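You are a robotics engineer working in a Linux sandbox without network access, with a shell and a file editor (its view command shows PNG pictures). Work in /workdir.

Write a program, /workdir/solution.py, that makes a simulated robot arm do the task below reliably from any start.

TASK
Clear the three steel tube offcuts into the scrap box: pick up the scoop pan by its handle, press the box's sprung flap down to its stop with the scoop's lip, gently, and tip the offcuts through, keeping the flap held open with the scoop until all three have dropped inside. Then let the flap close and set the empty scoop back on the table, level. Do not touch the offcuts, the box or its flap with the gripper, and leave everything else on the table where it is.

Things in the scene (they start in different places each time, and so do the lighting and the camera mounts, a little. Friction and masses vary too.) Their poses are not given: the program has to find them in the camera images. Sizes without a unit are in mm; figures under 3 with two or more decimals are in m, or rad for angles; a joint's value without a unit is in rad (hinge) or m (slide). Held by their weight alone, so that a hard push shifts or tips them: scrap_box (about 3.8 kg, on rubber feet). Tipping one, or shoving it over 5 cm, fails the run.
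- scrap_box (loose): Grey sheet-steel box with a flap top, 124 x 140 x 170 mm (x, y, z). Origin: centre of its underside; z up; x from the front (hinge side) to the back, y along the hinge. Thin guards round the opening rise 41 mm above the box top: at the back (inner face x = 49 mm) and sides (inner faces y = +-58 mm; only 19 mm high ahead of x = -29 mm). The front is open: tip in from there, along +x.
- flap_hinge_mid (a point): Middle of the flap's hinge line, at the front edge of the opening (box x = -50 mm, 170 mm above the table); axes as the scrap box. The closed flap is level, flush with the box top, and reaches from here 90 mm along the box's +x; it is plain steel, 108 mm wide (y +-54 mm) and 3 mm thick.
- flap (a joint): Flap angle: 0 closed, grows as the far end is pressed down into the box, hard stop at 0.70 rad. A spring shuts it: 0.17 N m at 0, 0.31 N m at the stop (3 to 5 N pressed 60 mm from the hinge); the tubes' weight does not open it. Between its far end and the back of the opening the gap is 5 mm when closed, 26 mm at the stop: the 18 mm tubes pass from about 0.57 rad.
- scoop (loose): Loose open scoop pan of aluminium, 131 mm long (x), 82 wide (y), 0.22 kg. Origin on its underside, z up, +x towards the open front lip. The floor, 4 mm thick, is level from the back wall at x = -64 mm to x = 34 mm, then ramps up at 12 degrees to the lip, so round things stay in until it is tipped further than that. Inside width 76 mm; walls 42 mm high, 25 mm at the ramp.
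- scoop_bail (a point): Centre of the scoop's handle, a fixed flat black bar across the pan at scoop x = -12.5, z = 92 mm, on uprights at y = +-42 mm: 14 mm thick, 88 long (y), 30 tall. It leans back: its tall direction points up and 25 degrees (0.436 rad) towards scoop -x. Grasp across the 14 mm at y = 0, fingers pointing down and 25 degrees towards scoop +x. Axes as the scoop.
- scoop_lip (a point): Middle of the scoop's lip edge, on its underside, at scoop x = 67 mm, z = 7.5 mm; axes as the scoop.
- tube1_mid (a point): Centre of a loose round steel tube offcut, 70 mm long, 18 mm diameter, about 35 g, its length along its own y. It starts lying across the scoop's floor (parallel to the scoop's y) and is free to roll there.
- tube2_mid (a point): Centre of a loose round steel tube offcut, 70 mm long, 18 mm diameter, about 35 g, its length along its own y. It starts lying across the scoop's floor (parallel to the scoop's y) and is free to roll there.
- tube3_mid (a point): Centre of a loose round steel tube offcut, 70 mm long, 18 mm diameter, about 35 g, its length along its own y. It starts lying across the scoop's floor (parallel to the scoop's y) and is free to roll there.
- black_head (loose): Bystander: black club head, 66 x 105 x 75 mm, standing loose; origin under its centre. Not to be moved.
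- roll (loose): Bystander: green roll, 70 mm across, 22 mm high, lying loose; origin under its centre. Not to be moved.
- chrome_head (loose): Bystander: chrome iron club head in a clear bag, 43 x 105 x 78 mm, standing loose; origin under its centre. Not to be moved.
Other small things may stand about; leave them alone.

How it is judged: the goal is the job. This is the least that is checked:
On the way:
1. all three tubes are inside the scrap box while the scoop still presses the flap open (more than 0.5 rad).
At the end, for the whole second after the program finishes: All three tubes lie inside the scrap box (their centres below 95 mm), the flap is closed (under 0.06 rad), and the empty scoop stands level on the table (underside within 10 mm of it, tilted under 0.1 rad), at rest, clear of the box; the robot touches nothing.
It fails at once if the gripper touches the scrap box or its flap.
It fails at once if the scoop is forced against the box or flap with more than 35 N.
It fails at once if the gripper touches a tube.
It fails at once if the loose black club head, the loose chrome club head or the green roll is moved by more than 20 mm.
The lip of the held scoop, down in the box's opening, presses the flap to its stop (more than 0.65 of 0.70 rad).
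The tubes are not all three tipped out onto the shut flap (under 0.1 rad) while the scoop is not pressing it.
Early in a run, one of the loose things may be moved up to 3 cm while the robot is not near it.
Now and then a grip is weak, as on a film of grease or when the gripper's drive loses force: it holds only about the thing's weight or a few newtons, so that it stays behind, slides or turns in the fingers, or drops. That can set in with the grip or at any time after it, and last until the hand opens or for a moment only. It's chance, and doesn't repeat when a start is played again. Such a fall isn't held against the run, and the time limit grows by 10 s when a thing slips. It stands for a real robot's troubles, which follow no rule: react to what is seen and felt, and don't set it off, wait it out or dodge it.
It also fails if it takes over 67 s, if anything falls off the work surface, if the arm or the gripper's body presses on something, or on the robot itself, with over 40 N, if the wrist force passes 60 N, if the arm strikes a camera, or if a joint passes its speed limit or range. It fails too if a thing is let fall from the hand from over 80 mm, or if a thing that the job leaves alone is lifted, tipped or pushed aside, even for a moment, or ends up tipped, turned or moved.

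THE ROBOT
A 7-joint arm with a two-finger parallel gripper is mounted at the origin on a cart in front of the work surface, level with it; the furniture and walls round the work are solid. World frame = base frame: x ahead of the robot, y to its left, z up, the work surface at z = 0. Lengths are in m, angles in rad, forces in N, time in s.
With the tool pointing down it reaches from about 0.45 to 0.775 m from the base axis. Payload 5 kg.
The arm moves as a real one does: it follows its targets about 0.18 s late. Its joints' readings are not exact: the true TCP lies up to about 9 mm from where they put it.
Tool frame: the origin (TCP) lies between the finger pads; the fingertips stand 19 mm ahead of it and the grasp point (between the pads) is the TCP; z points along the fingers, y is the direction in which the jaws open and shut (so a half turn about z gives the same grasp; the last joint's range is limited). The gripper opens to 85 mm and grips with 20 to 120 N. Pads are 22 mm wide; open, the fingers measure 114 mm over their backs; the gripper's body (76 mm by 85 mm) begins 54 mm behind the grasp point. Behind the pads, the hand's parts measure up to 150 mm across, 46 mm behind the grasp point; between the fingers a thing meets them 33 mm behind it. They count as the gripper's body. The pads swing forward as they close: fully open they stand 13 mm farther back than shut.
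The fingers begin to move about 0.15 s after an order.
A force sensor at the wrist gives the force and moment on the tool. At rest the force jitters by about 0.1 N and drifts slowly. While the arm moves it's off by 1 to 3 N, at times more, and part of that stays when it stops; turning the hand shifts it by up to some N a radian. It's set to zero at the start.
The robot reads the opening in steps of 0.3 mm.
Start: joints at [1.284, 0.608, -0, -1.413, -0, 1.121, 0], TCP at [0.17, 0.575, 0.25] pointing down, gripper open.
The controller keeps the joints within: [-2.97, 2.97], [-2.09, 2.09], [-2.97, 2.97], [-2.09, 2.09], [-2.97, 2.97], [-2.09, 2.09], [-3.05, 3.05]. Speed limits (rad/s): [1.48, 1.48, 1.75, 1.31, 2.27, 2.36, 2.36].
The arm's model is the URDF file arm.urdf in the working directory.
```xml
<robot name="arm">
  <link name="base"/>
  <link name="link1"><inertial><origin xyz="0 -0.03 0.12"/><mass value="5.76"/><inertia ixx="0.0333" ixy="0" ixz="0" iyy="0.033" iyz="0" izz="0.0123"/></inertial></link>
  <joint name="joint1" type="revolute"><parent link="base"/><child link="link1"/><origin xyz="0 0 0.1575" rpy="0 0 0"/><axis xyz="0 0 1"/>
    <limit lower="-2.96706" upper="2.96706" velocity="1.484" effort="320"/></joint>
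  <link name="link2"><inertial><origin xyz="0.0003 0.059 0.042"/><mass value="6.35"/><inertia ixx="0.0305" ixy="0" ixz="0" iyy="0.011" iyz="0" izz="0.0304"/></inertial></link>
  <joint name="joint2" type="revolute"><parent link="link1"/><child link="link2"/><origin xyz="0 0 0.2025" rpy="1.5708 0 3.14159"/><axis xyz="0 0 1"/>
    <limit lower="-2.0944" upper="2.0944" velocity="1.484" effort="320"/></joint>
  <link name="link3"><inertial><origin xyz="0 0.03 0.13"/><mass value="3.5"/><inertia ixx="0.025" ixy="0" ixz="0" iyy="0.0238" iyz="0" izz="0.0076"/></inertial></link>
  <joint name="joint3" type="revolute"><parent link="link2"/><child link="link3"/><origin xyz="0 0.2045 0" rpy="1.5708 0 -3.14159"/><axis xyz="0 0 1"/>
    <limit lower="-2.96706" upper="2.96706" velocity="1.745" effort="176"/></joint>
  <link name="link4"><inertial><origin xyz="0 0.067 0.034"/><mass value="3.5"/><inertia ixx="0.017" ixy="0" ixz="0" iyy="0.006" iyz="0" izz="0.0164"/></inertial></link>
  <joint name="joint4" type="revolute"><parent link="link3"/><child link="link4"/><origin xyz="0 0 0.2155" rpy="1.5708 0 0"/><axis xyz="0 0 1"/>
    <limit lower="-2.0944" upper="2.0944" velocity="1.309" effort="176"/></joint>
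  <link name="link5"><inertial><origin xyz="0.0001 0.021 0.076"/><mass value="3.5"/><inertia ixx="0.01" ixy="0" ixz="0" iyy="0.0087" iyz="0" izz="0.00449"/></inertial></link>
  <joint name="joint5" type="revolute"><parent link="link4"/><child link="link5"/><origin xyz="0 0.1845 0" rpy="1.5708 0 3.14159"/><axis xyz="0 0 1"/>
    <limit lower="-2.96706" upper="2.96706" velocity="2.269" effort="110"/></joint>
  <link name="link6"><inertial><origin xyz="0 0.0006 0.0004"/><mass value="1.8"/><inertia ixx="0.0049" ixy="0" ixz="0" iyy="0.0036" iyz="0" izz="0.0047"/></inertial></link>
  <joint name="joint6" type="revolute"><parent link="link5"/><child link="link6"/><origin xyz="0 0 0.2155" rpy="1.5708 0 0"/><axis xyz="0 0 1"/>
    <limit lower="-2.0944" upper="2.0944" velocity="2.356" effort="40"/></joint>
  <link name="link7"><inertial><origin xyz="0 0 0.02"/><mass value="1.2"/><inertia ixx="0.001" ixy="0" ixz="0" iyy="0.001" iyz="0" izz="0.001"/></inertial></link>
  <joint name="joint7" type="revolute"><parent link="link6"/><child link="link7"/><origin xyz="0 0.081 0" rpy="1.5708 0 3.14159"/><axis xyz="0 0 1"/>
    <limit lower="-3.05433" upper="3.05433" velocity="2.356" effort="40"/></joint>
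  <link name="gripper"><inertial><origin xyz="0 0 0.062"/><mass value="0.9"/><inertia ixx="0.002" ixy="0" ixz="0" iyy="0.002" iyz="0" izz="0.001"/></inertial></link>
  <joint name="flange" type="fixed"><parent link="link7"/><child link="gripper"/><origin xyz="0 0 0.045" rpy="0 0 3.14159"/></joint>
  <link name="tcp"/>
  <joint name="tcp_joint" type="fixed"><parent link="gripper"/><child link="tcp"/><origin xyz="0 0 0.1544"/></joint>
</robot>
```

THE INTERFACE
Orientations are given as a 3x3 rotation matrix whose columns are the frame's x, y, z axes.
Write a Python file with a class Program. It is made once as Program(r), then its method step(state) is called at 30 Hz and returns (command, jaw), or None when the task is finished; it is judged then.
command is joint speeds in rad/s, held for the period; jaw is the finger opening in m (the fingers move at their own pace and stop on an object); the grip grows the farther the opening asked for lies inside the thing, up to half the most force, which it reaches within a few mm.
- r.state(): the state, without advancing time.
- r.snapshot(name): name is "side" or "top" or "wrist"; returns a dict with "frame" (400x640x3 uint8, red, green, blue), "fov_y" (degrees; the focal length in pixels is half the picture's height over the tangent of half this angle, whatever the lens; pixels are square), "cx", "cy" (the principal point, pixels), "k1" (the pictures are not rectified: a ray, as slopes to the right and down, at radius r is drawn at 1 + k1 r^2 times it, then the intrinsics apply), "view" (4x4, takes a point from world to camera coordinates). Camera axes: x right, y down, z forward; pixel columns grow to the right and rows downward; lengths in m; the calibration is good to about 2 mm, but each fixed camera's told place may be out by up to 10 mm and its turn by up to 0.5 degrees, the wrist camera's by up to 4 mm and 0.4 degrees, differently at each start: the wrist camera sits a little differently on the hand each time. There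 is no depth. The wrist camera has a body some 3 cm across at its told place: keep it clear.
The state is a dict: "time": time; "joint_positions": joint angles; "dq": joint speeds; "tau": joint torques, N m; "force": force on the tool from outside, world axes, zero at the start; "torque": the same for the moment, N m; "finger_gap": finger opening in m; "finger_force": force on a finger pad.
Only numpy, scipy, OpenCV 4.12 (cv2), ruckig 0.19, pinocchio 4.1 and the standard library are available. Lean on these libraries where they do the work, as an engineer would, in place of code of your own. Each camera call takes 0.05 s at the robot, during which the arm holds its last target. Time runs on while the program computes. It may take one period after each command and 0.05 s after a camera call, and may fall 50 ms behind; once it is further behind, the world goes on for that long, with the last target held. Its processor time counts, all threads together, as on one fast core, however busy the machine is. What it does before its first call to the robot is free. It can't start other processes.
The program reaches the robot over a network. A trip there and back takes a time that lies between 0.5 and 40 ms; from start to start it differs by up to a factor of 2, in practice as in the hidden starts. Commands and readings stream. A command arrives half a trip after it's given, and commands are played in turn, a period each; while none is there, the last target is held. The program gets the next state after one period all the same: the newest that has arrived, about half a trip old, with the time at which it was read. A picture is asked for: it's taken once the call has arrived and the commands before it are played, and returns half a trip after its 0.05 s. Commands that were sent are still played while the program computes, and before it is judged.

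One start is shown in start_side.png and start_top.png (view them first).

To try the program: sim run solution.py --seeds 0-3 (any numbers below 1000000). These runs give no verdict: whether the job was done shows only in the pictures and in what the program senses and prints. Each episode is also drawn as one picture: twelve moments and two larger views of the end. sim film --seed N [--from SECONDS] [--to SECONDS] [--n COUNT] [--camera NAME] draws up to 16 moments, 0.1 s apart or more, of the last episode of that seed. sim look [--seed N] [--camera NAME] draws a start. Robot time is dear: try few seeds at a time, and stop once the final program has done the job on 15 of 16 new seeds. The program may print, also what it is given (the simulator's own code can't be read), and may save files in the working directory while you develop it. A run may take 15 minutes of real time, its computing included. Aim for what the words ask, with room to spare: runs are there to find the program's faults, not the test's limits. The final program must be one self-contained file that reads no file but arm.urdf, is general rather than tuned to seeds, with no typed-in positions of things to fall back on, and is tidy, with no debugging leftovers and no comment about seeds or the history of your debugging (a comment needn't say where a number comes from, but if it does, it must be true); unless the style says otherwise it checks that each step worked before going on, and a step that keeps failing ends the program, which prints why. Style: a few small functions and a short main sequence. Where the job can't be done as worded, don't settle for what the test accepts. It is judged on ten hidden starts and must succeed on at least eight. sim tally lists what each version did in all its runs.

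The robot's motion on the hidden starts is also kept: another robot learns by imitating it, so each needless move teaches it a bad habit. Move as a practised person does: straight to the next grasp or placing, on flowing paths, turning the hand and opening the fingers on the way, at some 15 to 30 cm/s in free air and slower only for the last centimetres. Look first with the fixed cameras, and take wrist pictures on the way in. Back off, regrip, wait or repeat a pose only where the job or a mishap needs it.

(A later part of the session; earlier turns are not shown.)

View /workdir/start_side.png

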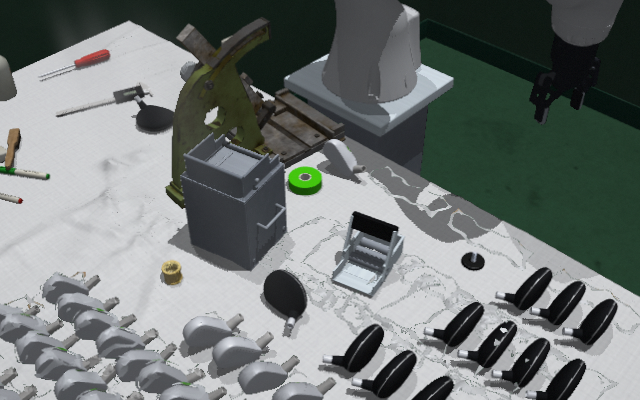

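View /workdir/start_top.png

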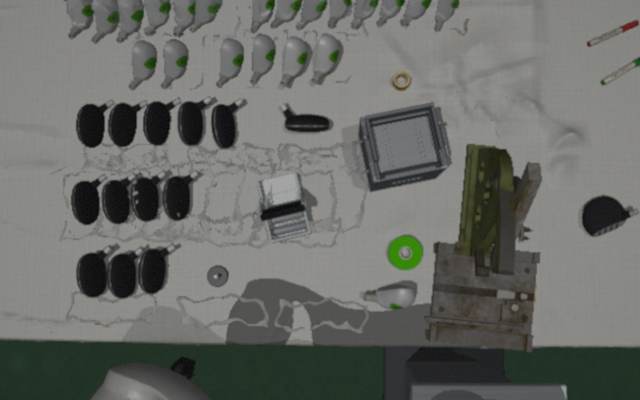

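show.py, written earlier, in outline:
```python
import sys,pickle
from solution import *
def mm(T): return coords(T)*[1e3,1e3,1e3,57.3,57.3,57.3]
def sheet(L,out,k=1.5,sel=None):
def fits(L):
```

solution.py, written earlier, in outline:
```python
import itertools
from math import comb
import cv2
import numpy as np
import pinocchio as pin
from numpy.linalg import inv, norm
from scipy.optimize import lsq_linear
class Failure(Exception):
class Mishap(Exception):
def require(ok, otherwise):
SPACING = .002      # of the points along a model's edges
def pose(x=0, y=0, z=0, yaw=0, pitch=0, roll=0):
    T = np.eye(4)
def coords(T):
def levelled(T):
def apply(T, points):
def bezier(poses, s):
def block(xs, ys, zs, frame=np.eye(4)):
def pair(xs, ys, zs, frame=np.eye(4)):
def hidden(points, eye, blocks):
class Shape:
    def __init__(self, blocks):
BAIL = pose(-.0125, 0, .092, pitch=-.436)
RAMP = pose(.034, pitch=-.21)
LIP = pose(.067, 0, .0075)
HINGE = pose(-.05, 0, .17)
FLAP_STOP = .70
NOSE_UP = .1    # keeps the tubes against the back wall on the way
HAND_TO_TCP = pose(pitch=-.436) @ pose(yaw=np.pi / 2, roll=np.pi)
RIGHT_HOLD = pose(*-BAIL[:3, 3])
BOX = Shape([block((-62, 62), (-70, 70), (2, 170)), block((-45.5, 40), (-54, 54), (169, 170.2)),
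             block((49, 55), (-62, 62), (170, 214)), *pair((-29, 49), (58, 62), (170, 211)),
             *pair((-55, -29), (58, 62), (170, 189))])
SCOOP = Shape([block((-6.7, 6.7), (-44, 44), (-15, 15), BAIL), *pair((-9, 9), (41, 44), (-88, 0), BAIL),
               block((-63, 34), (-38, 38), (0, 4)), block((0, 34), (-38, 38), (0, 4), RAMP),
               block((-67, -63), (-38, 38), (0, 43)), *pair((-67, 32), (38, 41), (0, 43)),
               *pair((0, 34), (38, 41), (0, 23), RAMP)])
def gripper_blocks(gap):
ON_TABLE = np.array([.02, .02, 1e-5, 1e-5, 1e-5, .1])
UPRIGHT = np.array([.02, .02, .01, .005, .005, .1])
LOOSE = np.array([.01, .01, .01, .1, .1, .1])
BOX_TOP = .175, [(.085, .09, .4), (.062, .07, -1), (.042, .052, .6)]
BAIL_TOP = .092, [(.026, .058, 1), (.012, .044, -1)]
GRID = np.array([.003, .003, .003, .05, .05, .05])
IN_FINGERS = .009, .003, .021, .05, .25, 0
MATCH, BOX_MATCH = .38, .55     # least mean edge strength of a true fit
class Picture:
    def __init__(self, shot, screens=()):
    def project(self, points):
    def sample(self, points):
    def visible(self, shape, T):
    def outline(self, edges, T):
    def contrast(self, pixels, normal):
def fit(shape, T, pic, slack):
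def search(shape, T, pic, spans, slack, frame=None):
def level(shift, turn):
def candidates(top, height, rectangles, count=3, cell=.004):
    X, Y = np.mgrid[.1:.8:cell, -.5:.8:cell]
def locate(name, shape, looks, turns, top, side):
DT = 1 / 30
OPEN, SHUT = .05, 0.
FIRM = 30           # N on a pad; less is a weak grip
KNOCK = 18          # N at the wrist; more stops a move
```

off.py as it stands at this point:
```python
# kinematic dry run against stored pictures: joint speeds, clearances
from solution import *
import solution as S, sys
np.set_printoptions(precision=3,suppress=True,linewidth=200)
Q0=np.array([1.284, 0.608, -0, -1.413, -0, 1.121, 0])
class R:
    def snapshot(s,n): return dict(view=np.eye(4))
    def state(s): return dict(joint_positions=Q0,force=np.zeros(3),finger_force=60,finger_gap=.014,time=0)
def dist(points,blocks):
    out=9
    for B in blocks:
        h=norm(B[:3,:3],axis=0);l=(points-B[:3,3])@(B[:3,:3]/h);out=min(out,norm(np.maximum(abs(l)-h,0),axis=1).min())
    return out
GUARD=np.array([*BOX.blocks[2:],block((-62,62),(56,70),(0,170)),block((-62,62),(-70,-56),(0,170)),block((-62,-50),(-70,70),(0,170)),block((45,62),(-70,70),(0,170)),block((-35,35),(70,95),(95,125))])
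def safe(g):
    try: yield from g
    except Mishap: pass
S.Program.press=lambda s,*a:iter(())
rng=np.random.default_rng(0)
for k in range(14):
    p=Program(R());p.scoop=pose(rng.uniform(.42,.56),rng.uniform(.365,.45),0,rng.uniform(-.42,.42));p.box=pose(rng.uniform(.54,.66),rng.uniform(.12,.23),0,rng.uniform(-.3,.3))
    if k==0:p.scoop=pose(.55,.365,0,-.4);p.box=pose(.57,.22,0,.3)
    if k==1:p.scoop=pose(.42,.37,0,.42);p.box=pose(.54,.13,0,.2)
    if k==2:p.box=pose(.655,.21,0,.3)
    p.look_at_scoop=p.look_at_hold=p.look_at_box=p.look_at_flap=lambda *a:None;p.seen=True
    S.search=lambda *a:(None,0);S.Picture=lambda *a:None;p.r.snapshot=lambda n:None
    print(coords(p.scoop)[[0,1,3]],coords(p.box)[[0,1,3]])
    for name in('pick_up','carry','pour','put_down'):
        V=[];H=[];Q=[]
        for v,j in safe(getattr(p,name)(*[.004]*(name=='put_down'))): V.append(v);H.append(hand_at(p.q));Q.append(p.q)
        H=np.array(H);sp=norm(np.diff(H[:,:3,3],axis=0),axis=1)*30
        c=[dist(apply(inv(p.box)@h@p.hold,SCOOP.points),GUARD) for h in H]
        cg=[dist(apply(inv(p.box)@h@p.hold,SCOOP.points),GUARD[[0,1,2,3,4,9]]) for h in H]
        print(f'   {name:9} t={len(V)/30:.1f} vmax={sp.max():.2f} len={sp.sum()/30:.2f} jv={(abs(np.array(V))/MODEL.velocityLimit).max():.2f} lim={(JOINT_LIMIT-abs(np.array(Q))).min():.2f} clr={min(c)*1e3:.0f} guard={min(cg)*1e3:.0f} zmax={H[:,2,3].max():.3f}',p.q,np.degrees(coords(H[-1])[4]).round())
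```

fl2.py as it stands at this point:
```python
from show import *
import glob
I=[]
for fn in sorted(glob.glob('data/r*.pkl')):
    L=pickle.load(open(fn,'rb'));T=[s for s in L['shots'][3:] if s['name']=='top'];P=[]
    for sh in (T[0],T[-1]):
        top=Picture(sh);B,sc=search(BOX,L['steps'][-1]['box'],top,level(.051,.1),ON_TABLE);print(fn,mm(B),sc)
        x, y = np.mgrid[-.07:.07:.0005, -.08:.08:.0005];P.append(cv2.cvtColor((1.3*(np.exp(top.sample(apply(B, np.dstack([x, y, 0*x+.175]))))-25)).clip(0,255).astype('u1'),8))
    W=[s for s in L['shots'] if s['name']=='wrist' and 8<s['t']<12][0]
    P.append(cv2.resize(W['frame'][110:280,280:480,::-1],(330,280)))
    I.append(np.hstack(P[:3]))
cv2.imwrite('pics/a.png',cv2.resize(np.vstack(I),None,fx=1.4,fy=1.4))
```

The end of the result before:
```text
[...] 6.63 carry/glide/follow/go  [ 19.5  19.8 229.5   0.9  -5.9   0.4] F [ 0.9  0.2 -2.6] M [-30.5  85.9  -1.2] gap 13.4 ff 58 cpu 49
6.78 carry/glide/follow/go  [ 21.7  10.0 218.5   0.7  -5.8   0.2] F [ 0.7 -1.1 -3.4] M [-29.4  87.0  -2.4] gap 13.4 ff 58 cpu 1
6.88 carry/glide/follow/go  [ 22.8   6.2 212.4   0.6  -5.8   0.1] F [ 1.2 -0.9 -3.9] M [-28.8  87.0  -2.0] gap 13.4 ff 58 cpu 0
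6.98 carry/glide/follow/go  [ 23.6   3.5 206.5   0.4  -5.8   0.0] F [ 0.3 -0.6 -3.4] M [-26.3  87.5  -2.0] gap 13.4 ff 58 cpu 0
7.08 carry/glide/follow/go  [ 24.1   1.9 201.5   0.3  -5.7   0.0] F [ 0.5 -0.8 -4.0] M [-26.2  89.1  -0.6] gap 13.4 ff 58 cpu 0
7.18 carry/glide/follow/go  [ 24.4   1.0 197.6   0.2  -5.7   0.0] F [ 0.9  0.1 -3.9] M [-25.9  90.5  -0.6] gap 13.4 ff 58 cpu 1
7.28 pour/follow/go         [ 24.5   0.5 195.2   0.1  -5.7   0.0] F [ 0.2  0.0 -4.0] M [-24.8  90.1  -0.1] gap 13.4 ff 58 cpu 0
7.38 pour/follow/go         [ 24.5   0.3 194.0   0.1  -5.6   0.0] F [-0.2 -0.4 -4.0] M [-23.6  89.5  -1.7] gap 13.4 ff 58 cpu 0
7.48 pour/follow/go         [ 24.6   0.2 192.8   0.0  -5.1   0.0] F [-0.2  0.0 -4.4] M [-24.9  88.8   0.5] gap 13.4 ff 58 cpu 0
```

```bash
cd /workdir && cat > t3.py <<'E'
from show import *
import solution as S
exec(open('off.py').read().split("def safe")[0].split("np.set_printoptions")[1].split("\n",1)[1])
G=GUARD[[0,1,2,3,4]]
def run(zs,secs,looks,err,home,box,verbose=False):
    p=Program(R());p.home=home@LIP;p.q=joints_for(home@inv(RIGHT_HOLD),p.q,40);p.box=pose(*err)@box
    def points():
        raised,over=p.home@pose(pitch=-NOSE_UP),p.box@pour_path(0,0)
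        return [pose(z=z)@raised for z in zs[0]]+[pose(z=z)@over for z in zs[1]]
    H=[];marks=[]
    def look(fix):
        def f():
            marks.append(len(H))
            if fix:p.box=box
        return f
    for v,j in p.glide(points,secs,[(u,look(i==len(looks)-1)) for i,u in enumerate(looks)]): H.append(hand_at(p.q))
    H=np.array(H);sp=norm(np.diff(H[:,:3,3],axis=0),axis=1)*30
    L=[inv(box)@h@p.hold for h in H];c=[dist(apply(l,SCOOP.points),G) for l in L]
    lip=np.array([(l@LIP)[:3,3]*1e3 for l in L])
    if verbose: print('   t',round(len(H)/30,2),'vmax',sp.max().round(2),'len',(sp.sum()/30).round(2),'zmax',lip[:,2].max().round(),'seen at',[lip[m-3] for m in marks])
    return min(c)*1e3
for zs,secs,looks in [(([.19,.31],[.1,.06,0]),3,(.45,.72,.82)),
   (([.19,.31],[.13,.10,.06,0]),3.1,(.4,.62,.72)),
   (([.17,.31],[.13,.10,.07,0]),3.2,(.4,.6,.7)),
   (([.17,.31],[.13,.10,.07,0]),3.2,(.4,.62,.74)),
   (([.12,.24,.31],[.12,.10,.08,.05,0]),3.2,(.42,.62,.72)),
   (([.12,.24,.31],[.13,.11,.09,.06,0]),3.2,(.42,.62,.72)),
   ]:
    print(zs,secs,looks)
    for home,box in((pose(.49,.395,0,.31),pose(.607,.154,0,.25)),(pose(.55,.365,0,-.4),pose(.57,.22,0,.3)),(pose(.44,.44,0,0),pose(.62,.13,0,-.2))):
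        run(zs,secs,looks,(0,0),home,box,True)
        print('   clr',np.array([run(zs,secs,looks,e,home,box) for e in((0,0),(0,.025),(0,-.025),(.025,0),(-.025,0))]))
E
python t3.py
```

```text
([0.19, 0.31], [0.1, 0.06, 0]) 3 (0.45, 0.72, 0.82)
   t 3.03 vmax 0.26 len 0.49 zmax 271.0 seen at [array([ 16.9, 181.6, 250.9]), array([ 24.1,  18.9, 248.7]), array([ 24.9,   2.5, 223.1])]
   clr [13.0  0.0  0.0  1.2  8.6]
   t 3.03 vmax 0.25 len 0.42 zmax 271.0 seen at [array([ 59.1,  69.0, 250.9]), array([ 28.5,   7.2, 248.7]), array([ 25.4,   1.0, 223.1])]
   clr [0.0 0.0 0.0 0.0 0.0]
   t 3.03 vmax 0.31 len 0.55 zmax 271.0 seen at [array([-109.5,  191.8,  250.9]), array([ 11.0,  20.0, 248.7]), array([ 23.1,   2.7, 223.1])]
   clr [13.0  0.0  0.0  1.5 11.2]
([0.19, 0.31], [0.13, 0.1, 0.06, 0]) 3.1 (0.4, 0.62, 0.72)
   t 3.13 vmax 0.29 len 0.52 zmax 291.0 seen at [array([ 16.9, 181.2, 257.1]), array([ 23.6,  31.0, 283.5]), array([ 24.7,   6.1, 259.0])]
   clr [14.0 10.0 10.8 13.3 13.2]
   t 3.13 vmax 0.28 len 0.46 zmax 291.0 seen at [array([ 59.0,  68.9, 257.1]), array([ 30.8,  11.8, 283.5]), array([ 26.1,   2.3, 259.0])]
   clr [0.0 0.0 0.0 0.0 0.0]
   t 3.13 vmax 0.34 len 0.58 zmax 291.0 seen at [array([-109.2,  191.3,  257.1]), array([  2.0,  32.7, 283.5]), array([ 20.5,   6.4, 259.0])]
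   clr [14.0 10.1 10.6 13.4 13.5]
([0.17, 0.31], [0.13, 0.1, 0.07, 0]) 3.2 (0.4, 0.6, 0.7)
   t 3.23 vmax 0.29 len 0.52 zmax 291.0 seen at [array([ 16.9, 182.5, 251.0]), array([ 23.2,  39.4, 288.2]), array([ 24.6,   7.7, 266.0])]
   clr [14.0 12.3 12.4 13.6 13.6]
   t 3.23 vmax 0.27 len 0.46 zmax 291.0 seen at [array([ 59.2,  69.3, 251.0]), array([ 32.4,  15.0, 288.2]), array([ 26.4,   2.9, 266.0])]
   clr [0.0 0.0 0.0 0.0 0.0]
   t 3.23 vmax 0.34 len 0.57 zmax 291.0 seen at [array([-110.1,  192.7,  251.0]), array([ -4.2,  41.6, 288.2]), array([ 19.3,   8.1, 266.0])]
   clr [14.0 12.3 12.4 13.7 13.7]
([0.17, 0.31], [0.13, 0.1, 0.07, 0]) 3.2 (0.4, 0.62, 0.74)
   t 3.23 vmax 0.29 len 0.52 zmax 291.0 seen at [array([ 16.9, 182.5, 251.0]), array([ 23.6,  30.1, 285.2]), array([ 24.8,   3.1, 253.8])]
   clr [14.0  7.7  8.5 13.1 13.0]
   t 3.23 vmax 0.27 len 0.46 zmax 291.0 seen at [array([ 59.2,  69.3, 251.0]), array([ 30.6,  11.5, 285.2]), array([ 25.5,   1.2, 253.8])]
   clr [0.0 0.0 0.0 0.0 0.0]
   t 3.23 vmax 0.34 len 0.57 zmax 291.0 seen at [array([-110.1,  192.7,  251.0]), array([  2.6,  31.8, 285.2]), array([ 22.7,   3.3, 253.8])]
   clr [14.0  8.0  8.2 13.2 13.2]
([0.12, 0.24, 0.31], [0.12, 0.1, 0.08, 0.05, 0]) 3.2 (0.42, 0.62, 0.72)
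   t 3.23 vmax 0.3 len 0.53 zmax 290.0 seen at [array([ 16.9, 181.9, 263.4]), array([ 23.8,  27.1, 282.4]), array([ 24.8,   3.1, 257.0])]
   clr [14.0 10.2 10.5 13.3 13.3]
   t 3.23 vmax 0.27 len 0.46 zmax 290.0 seen at [array([ 59.1,  69.1, 263.4]), array([ 30.0,  10.3, 282.4]), array([ 25.6,   1.2, 257.0])]
   clr [0.0 0.0 0.0 0.0 0.0]
   t 3.23 vmax 0.37 len 0.59 zmax 290.0 seen at [array([-109.7,  192.0,  263.4]), array([  4.9,  28.6, 282.4]), array([ 22.7,   3.3, 257.0])]
   clr [14.0 10.3 10.3 13.4 13.5]
([0.12, 0.24, 0.31], [0.13, 0.11, 0.09, 0.06, 0]) 3.2 (0.42, 0.62, 0.72)
   t 3.23 vmax 0.3 len 0.54 zmax 297.0 seen at [array([ 16.9, 181.9, 266.6]), array([ 23.8,  27.1, 291.0]), array([ 24.8,   3.1, 265.3])]
   clr [14.0 11.8 11.8 13.5 13.5]
   t 3.23 vmax 0.28 len 0.48 zmax 297.0 seen at [array([ 59.1,  69.1, 266.6]), array([ 30.0,  10.3, 291.0]), array([ 25.6,   1.2, 265.3])]
   clr [0.0 0.0 0.0 0.0 0.0]
   t 3.23 vmax 0.37 len 0.6 zmax 297.0 seen at [array([-109.7,  192.0,  266.6]), array([  4.9,  28.6, 291.0]), array([ 22.7,   3.3, 265.3])]
   clr [14.0 11.8 11.8 13.6 13.6]
```

```bash
cd /workdir && cat > t4.py <<'E'
from show import *
L=pickle.load(open('data/r82362799.pkl','rb'));sh=L['shots'][9];c2h=L['c2h'];hold=L['steps'][200]['hold']
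print(mm(inv(c2h)),sh['fov_y'])
I=[]
for z in(290,270,250,230,210):
    row=[];ims=[]
    for y in(120,90,60,40,20,0):
        hand=pose(.025,y/1e3,z/1e3,pitch=-.1)@inv(hold@LIP)
        pic=Picture(dict(sh,view=c2h@inv(hand)),[*hand@HAND_TO_TCP@gripper_blocks(.014),*hand@hold@SCOOP.blocks])
        p=pic.visible(BOX,pose())[0];row.append(len(p))
        im=np.full((400,640,3),255,'u1')
        for q in pic.project(apply(hand@hold,SCOOP.points)): cv2.circle(im,tuple(q.astype(int).tolist()),1,(0,0,255),-1)
        for q in pic.project(p): cv2.circle(im,tuple(q.astype(int).tolist()),2,(0,120,0),-1)
        cv2.putText(im,f'z{z} y{y}',(160,60),0,1,(0,0,0),2);ims.append(im[30:370,150:480])
    print(z,row);I.append(np.hstack(ims))
cv2.imwrite('pics/a.png',np.vstack(I))
cv2.imwrite('pics/b.png',np.hstack([cv2.resize(L['shots'][i]['frame'][...,::-1],None,fx=1.5,fy=1.5) for i in(9,10)]))
E
python t4.py
```

View /workdir/pics/a.png

View /workdir/pics/b.png

```text
[-53.0  78.7 112.1   0.0 -24.9 162.1] 67.64841145750367
290 [0, 0, 38, 82, 170, 216]
270 [0, 0, 35, 81, 176, 223]
250 [0, 0, 33, 85, 183, 230]
230 [6, 23, 73, 112, 223, 276]
210 [16, 39, 98, 129, 205, 298]
```

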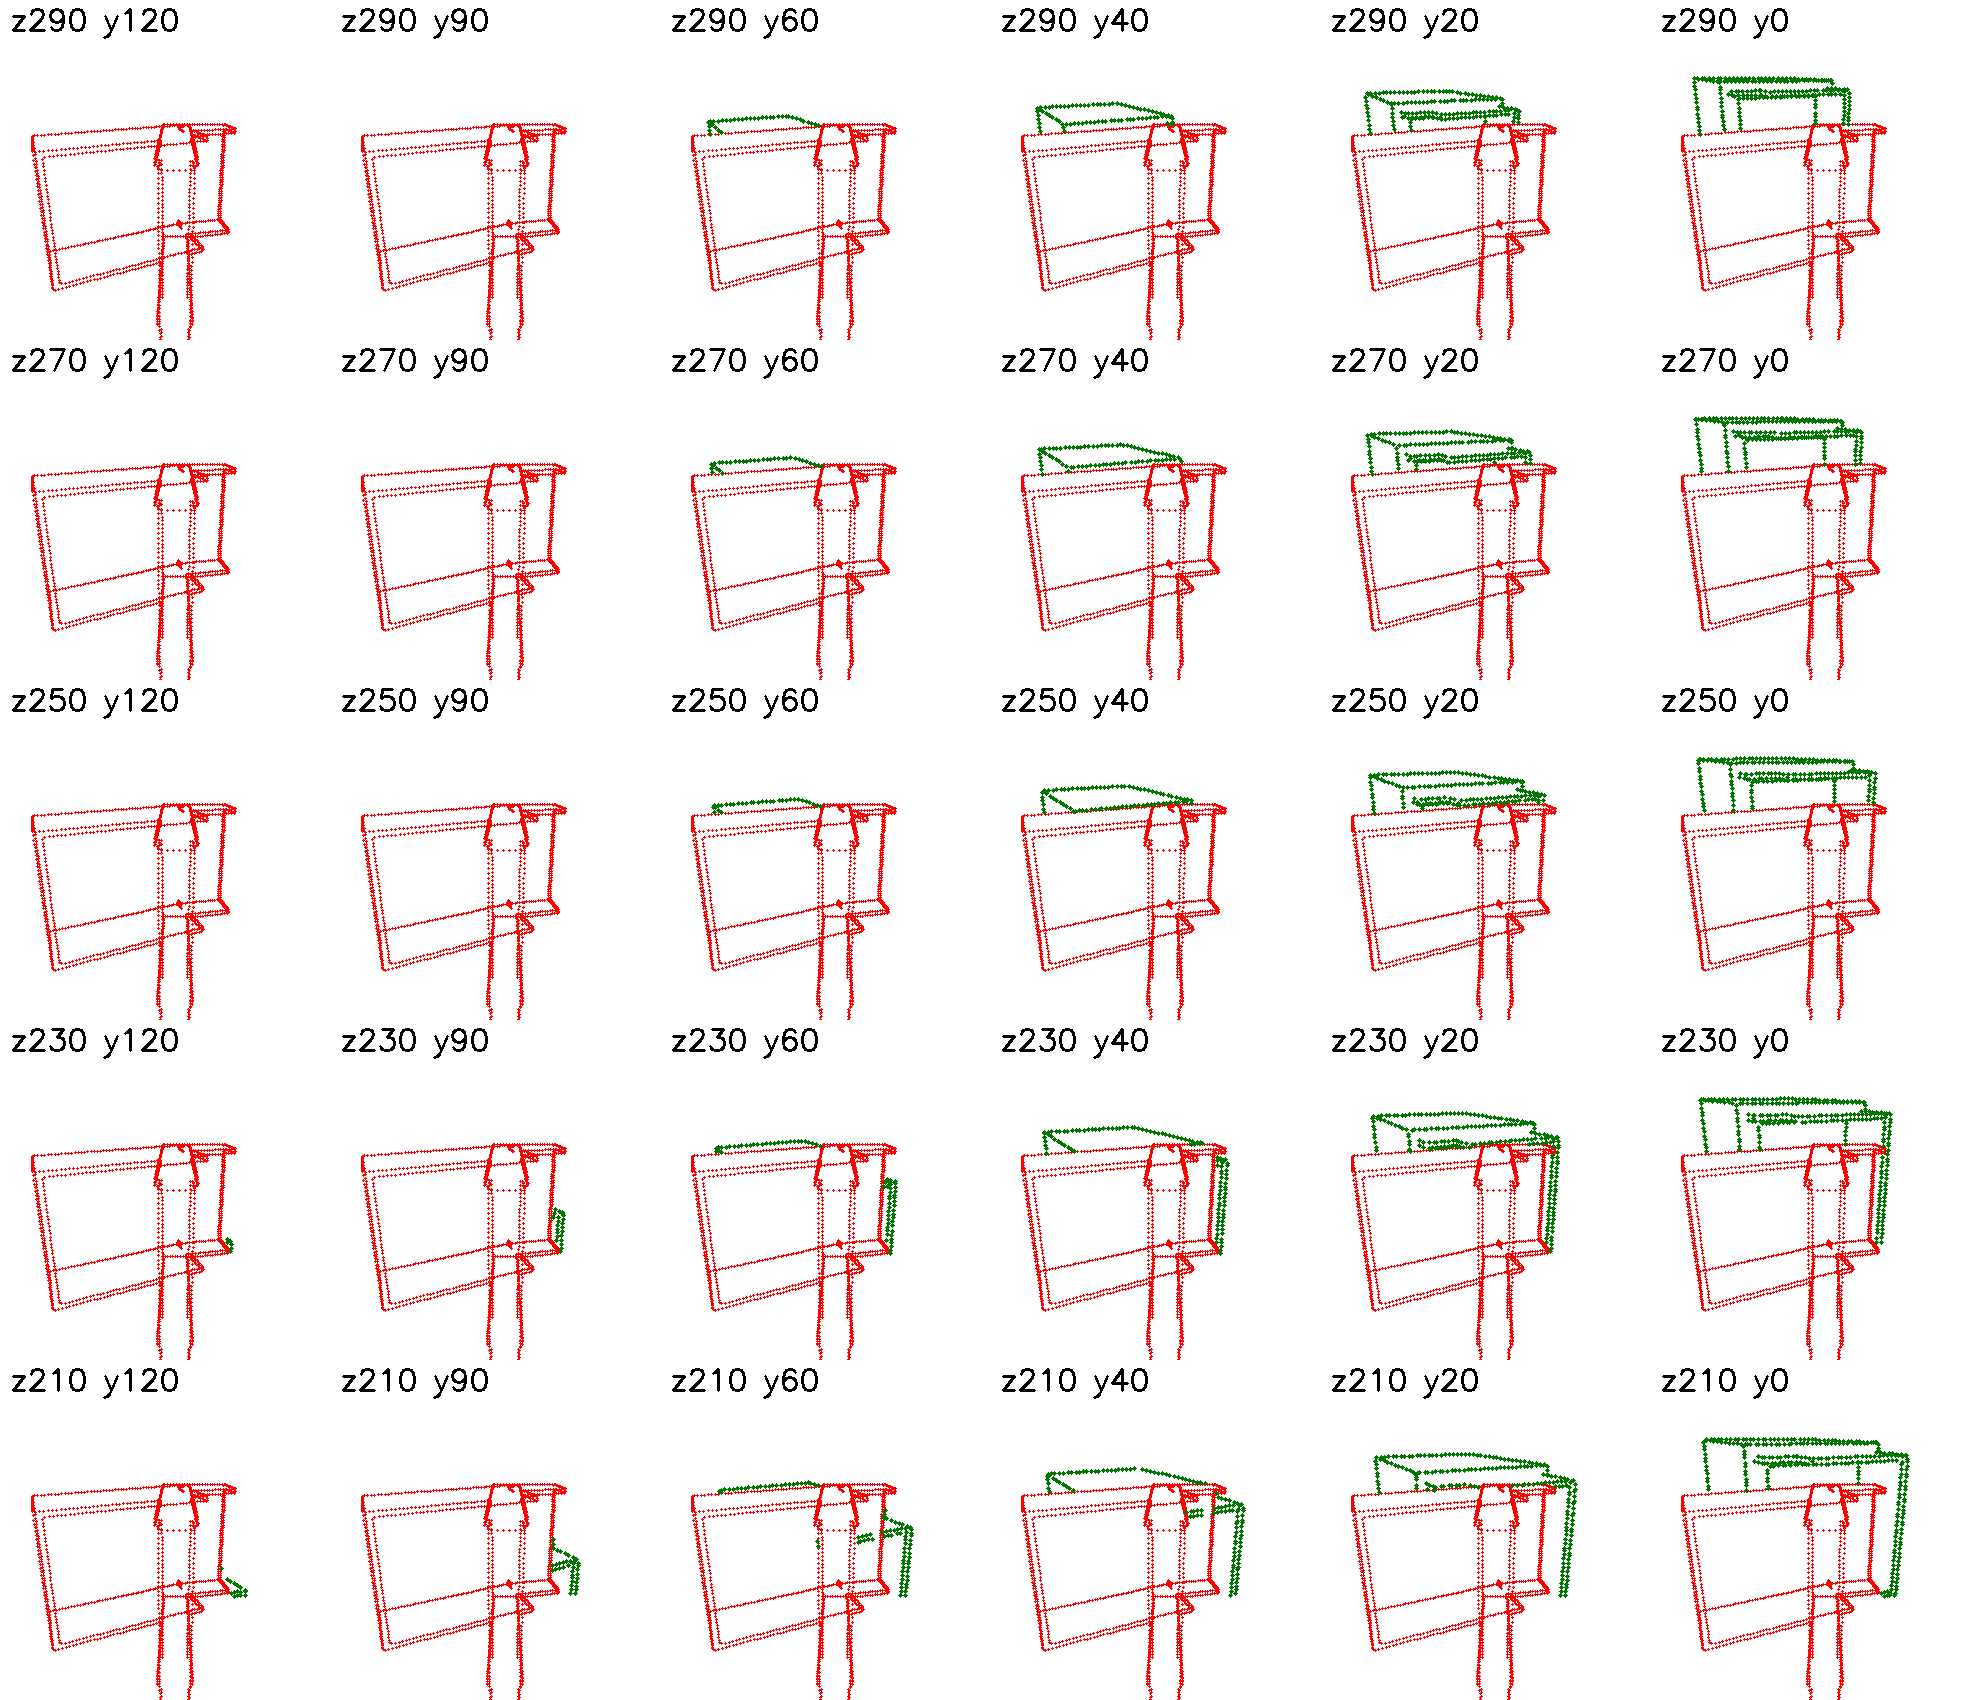

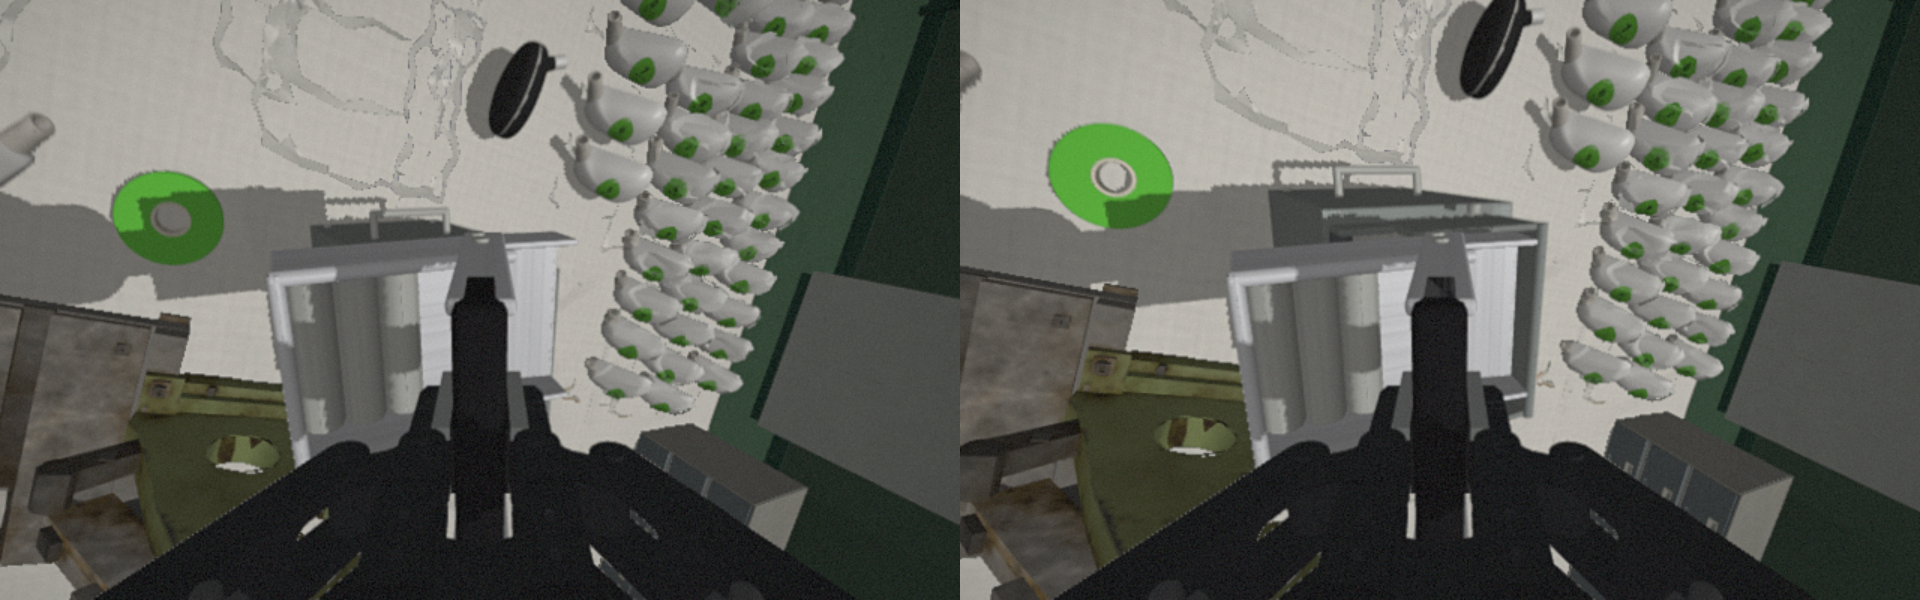

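```bash
cd /workdir && cat > t5.py <<'E'
from show import *
import glob
rng=np.random.default_rng(0);T_=[];F_=[]
for fn in sorted(glob.glob('data/r*.pkl')+glob.glob('old/r*.pkl')):
    L=pickle.load(open(fn,'rb'));W=[f for f in L['fits'] if f['shape']=='box' and L['shots'][f['shot']]['name']=='wrist']
    if len(W)<2: continue
    f=W[1];pic=Picture(dict(L['shots'][f['shot']],view=f['view']),f['screens']);o=[]
    T0,s0=fit(BOX,f['T'],pic,UPRIGHT)
    for k in range(12):
        d=rng.uniform(-1,1,2)*.028
        T,sc=search(BOX,pose(*d)@T0@pose(yaw=rng.uniform(-.03,.03)),pic,level(.051,.1),UPRIGHT);e=norm((T-T0)[:3,3])*1e3
        (T_ if e<5 else F_).append(sc)
        if e>=5:o.append((round(e),round(float(sc),2),np.round(d*1e3).tolist()))
    print(fn[-12:],round(float(s0),2),len(pic.visible(BOX,T0)[0]),o)
print(np.percentile(T_,[0,5,50])*100,len(T_),np.sort(F_)*100)
L=pickle.load(open('old/r42979856.pkl','rb'));fits(L);sheet(L,'pics/a.png',sel=[f['shot'] for f in L['fits'] if f['shape']=='box'][-6:])
E
python t5.py
```

View /workdir/pics/a.png

```text
82362799.pkl 0.73 225 [(6, 0.61, [-27.0, 18.0]), (6, 0.61, [-21.0, 10.0])]
10237837.pkl 0.73 302 []
12164029.pkl 0.79 276 []
19510147.pkl 0.76 275 []
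21774897.pkl 0.76 250 []
22912549.pkl 0.78 273 []
23871453.pkl 0.7 268 []
24180781.pkl 0.78 285 []
r2550646.pkl 0.78 272 []
r2603451.pkl 0.72 248 []
28513077.pkl 0.76 260 []
33767289.pkl 0.78 268 []
42979856.pkl 0.57 251 []
45861677.pkl 0.74 296 []
53184342.pkl 0.78 248 []
r5678129.pkl 0.69 262 []
57359572.pkl 0.71 256 []
60625262.pkl 0.73 296 []
62268404.pkl 0.77 299 []
62705255.pkl 0.73 273 []
r6342226.pkl 0.74 268 []
65152052.pkl 0.69 271 []
74327356.pkl 0.76 279 []
r7486191.pkl 0.76 264 []
r7719241.pkl 0.82 249 [(5, 0.7, [2.0, 20.0])]
79053413.pkl 0.81 274 []
79967486.pkl 0.8 271 []
80537156.pkl 0.79 258 []
87452336.pkl 0.82 260 []
87467124.pkl 0.75 277 []
88449916.pkl 0.77 302 []
91790956.pkl 0.76 250 []
92357260.pkl 0.7 268 []
r9322131.pkl 0.82 277 []
94283474.pkl 0.73 262 []
96733594.pkl 0.77 298 []
98438367.pkl 0.72 276 []
98618260.pkl 0.76 277 []
[56.2 67.9 75.6] 453 [60.5 61.5 69.7]
3 1.5 wrist scoop [526.8 437.5  -3.5  25.1  -0.2  -0.0] 0.59 [ 169.2  -61.6 -126.3   12.8   -7.3   -1.8]
4 1.9 wrist scoop [525.2 438.1  -2.0  24.7  -0.3   0.0] 0.58 [  71.0  -20.1 -102.7    3.0   -2.2   -0.1]
5 2.4 wrist scoop [524.0 437.4  -0.9  24.4  -0.3   0.0] 0.55 [ 24.8  -1.9 -51.1  -0.0  -0.5   0.0]
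6 3.2 top box [648.8 162.3  -0.0   9.4  -0.0  -0.0] 0.73 
7 3.7 wrist scoop [526.0 438.1   1.5  24.8  -0.6   0.1] 0.53 [ 2.2 -0.1  2.5  0.3 -0.6  0.1]
8 4.0 wrist scoop [525.1 437.5   2.0  24.7   0.0  -0.3] 0.52 [ 1.3 -0.2  2.2  0.3  0.0 -0.3]
9 4.8 wrist scoop [525.5 437.7   0.3  24.6  -0.2  -0.1] 0.51 [ 1.7 -0.2  1.0  0.2 -0.2 -0.1]
10 5.2 wrist scoop [525.5 437.7   0.1  24.6  -0.2  -0.1] 0.51 [ 1.2 -0.1  0.0  0.1 -0.1 -0.1]
11 5.4 wrist scoop [525.4 437.7   0.4  24.6  -0.2  -0.1] 0.52 [ 0.5  0.0 -0.2  0.0 -0.2 -0.1]
12 5.5 wrist scoop [525.6 437.7   0.4  24.6  -0.2  -0.0] 0.49 [ 0.4  0.0 -0.1  0.0 -0.2 -0.0]
13 5.8 top box [648.8 162.2  -0.0   9.5  -0.0  -0.0] 0.73 
14 6.3 wrist scoop [527.5 438.7   1.6  24.8  -0.4  -0.0] 0.52 [ 2.2  0.1  1.3  0.2 -0.4 -0.0]
15 6.9 wrist scoop [527.0 438.2  35.5  24.7  -1.0  -0.3] 0.53 [ 1.8  0.1  1.6  0.1 -0.2 -0.3]
16 7.8 side box [650.8 171.7  -0.0  10.1   0.0  -0.0] 0.7 
17 8.7 wrist scoop [594.8 195.8 241.9  11.7  -5.8   0.1] 0.51 [ 1.6  0.3  1.4 -0.1 -0.1 -0.2]
17 8.7 wrist box [650.1 158.2   1.1   7.9   0.0  -0.1] 0.57 
18 9.0 wrist scoop [601.4 166.8 217.2   9.8  -4.9   0.4] 0.52 [ 1.7  0.6  2.1  0.0 -0.4  0.1]
18 9.0 wrist box [648.4 159.7   3.7   5.9   0.1  -0.2] 0.55 
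19 13.9 wrist scoop [592.8 151.3 180.0   4.6  50.4  -2.2] 0.51 [ 1.2 -1.9  3.2 -0.8 -0.4 -1.0]
20 16.6 wrist scoop [532.4 418.8 168.2  23.5   0.3  -0.3] 0.52 [ 1.2 -2.0  2.2 -0.8 -0.3 -1.3]
21 19.2 wrist scoop [528.2 439.2   0.1  25.1  -0.4   0.0] 0.52 [ 25.3  -1.9 -50.3  -0.5  -0.6  -1.3]
22 19.2 top box [648.0 162.5   3.7   9.4  -0.0  -0.0] 0.73
```

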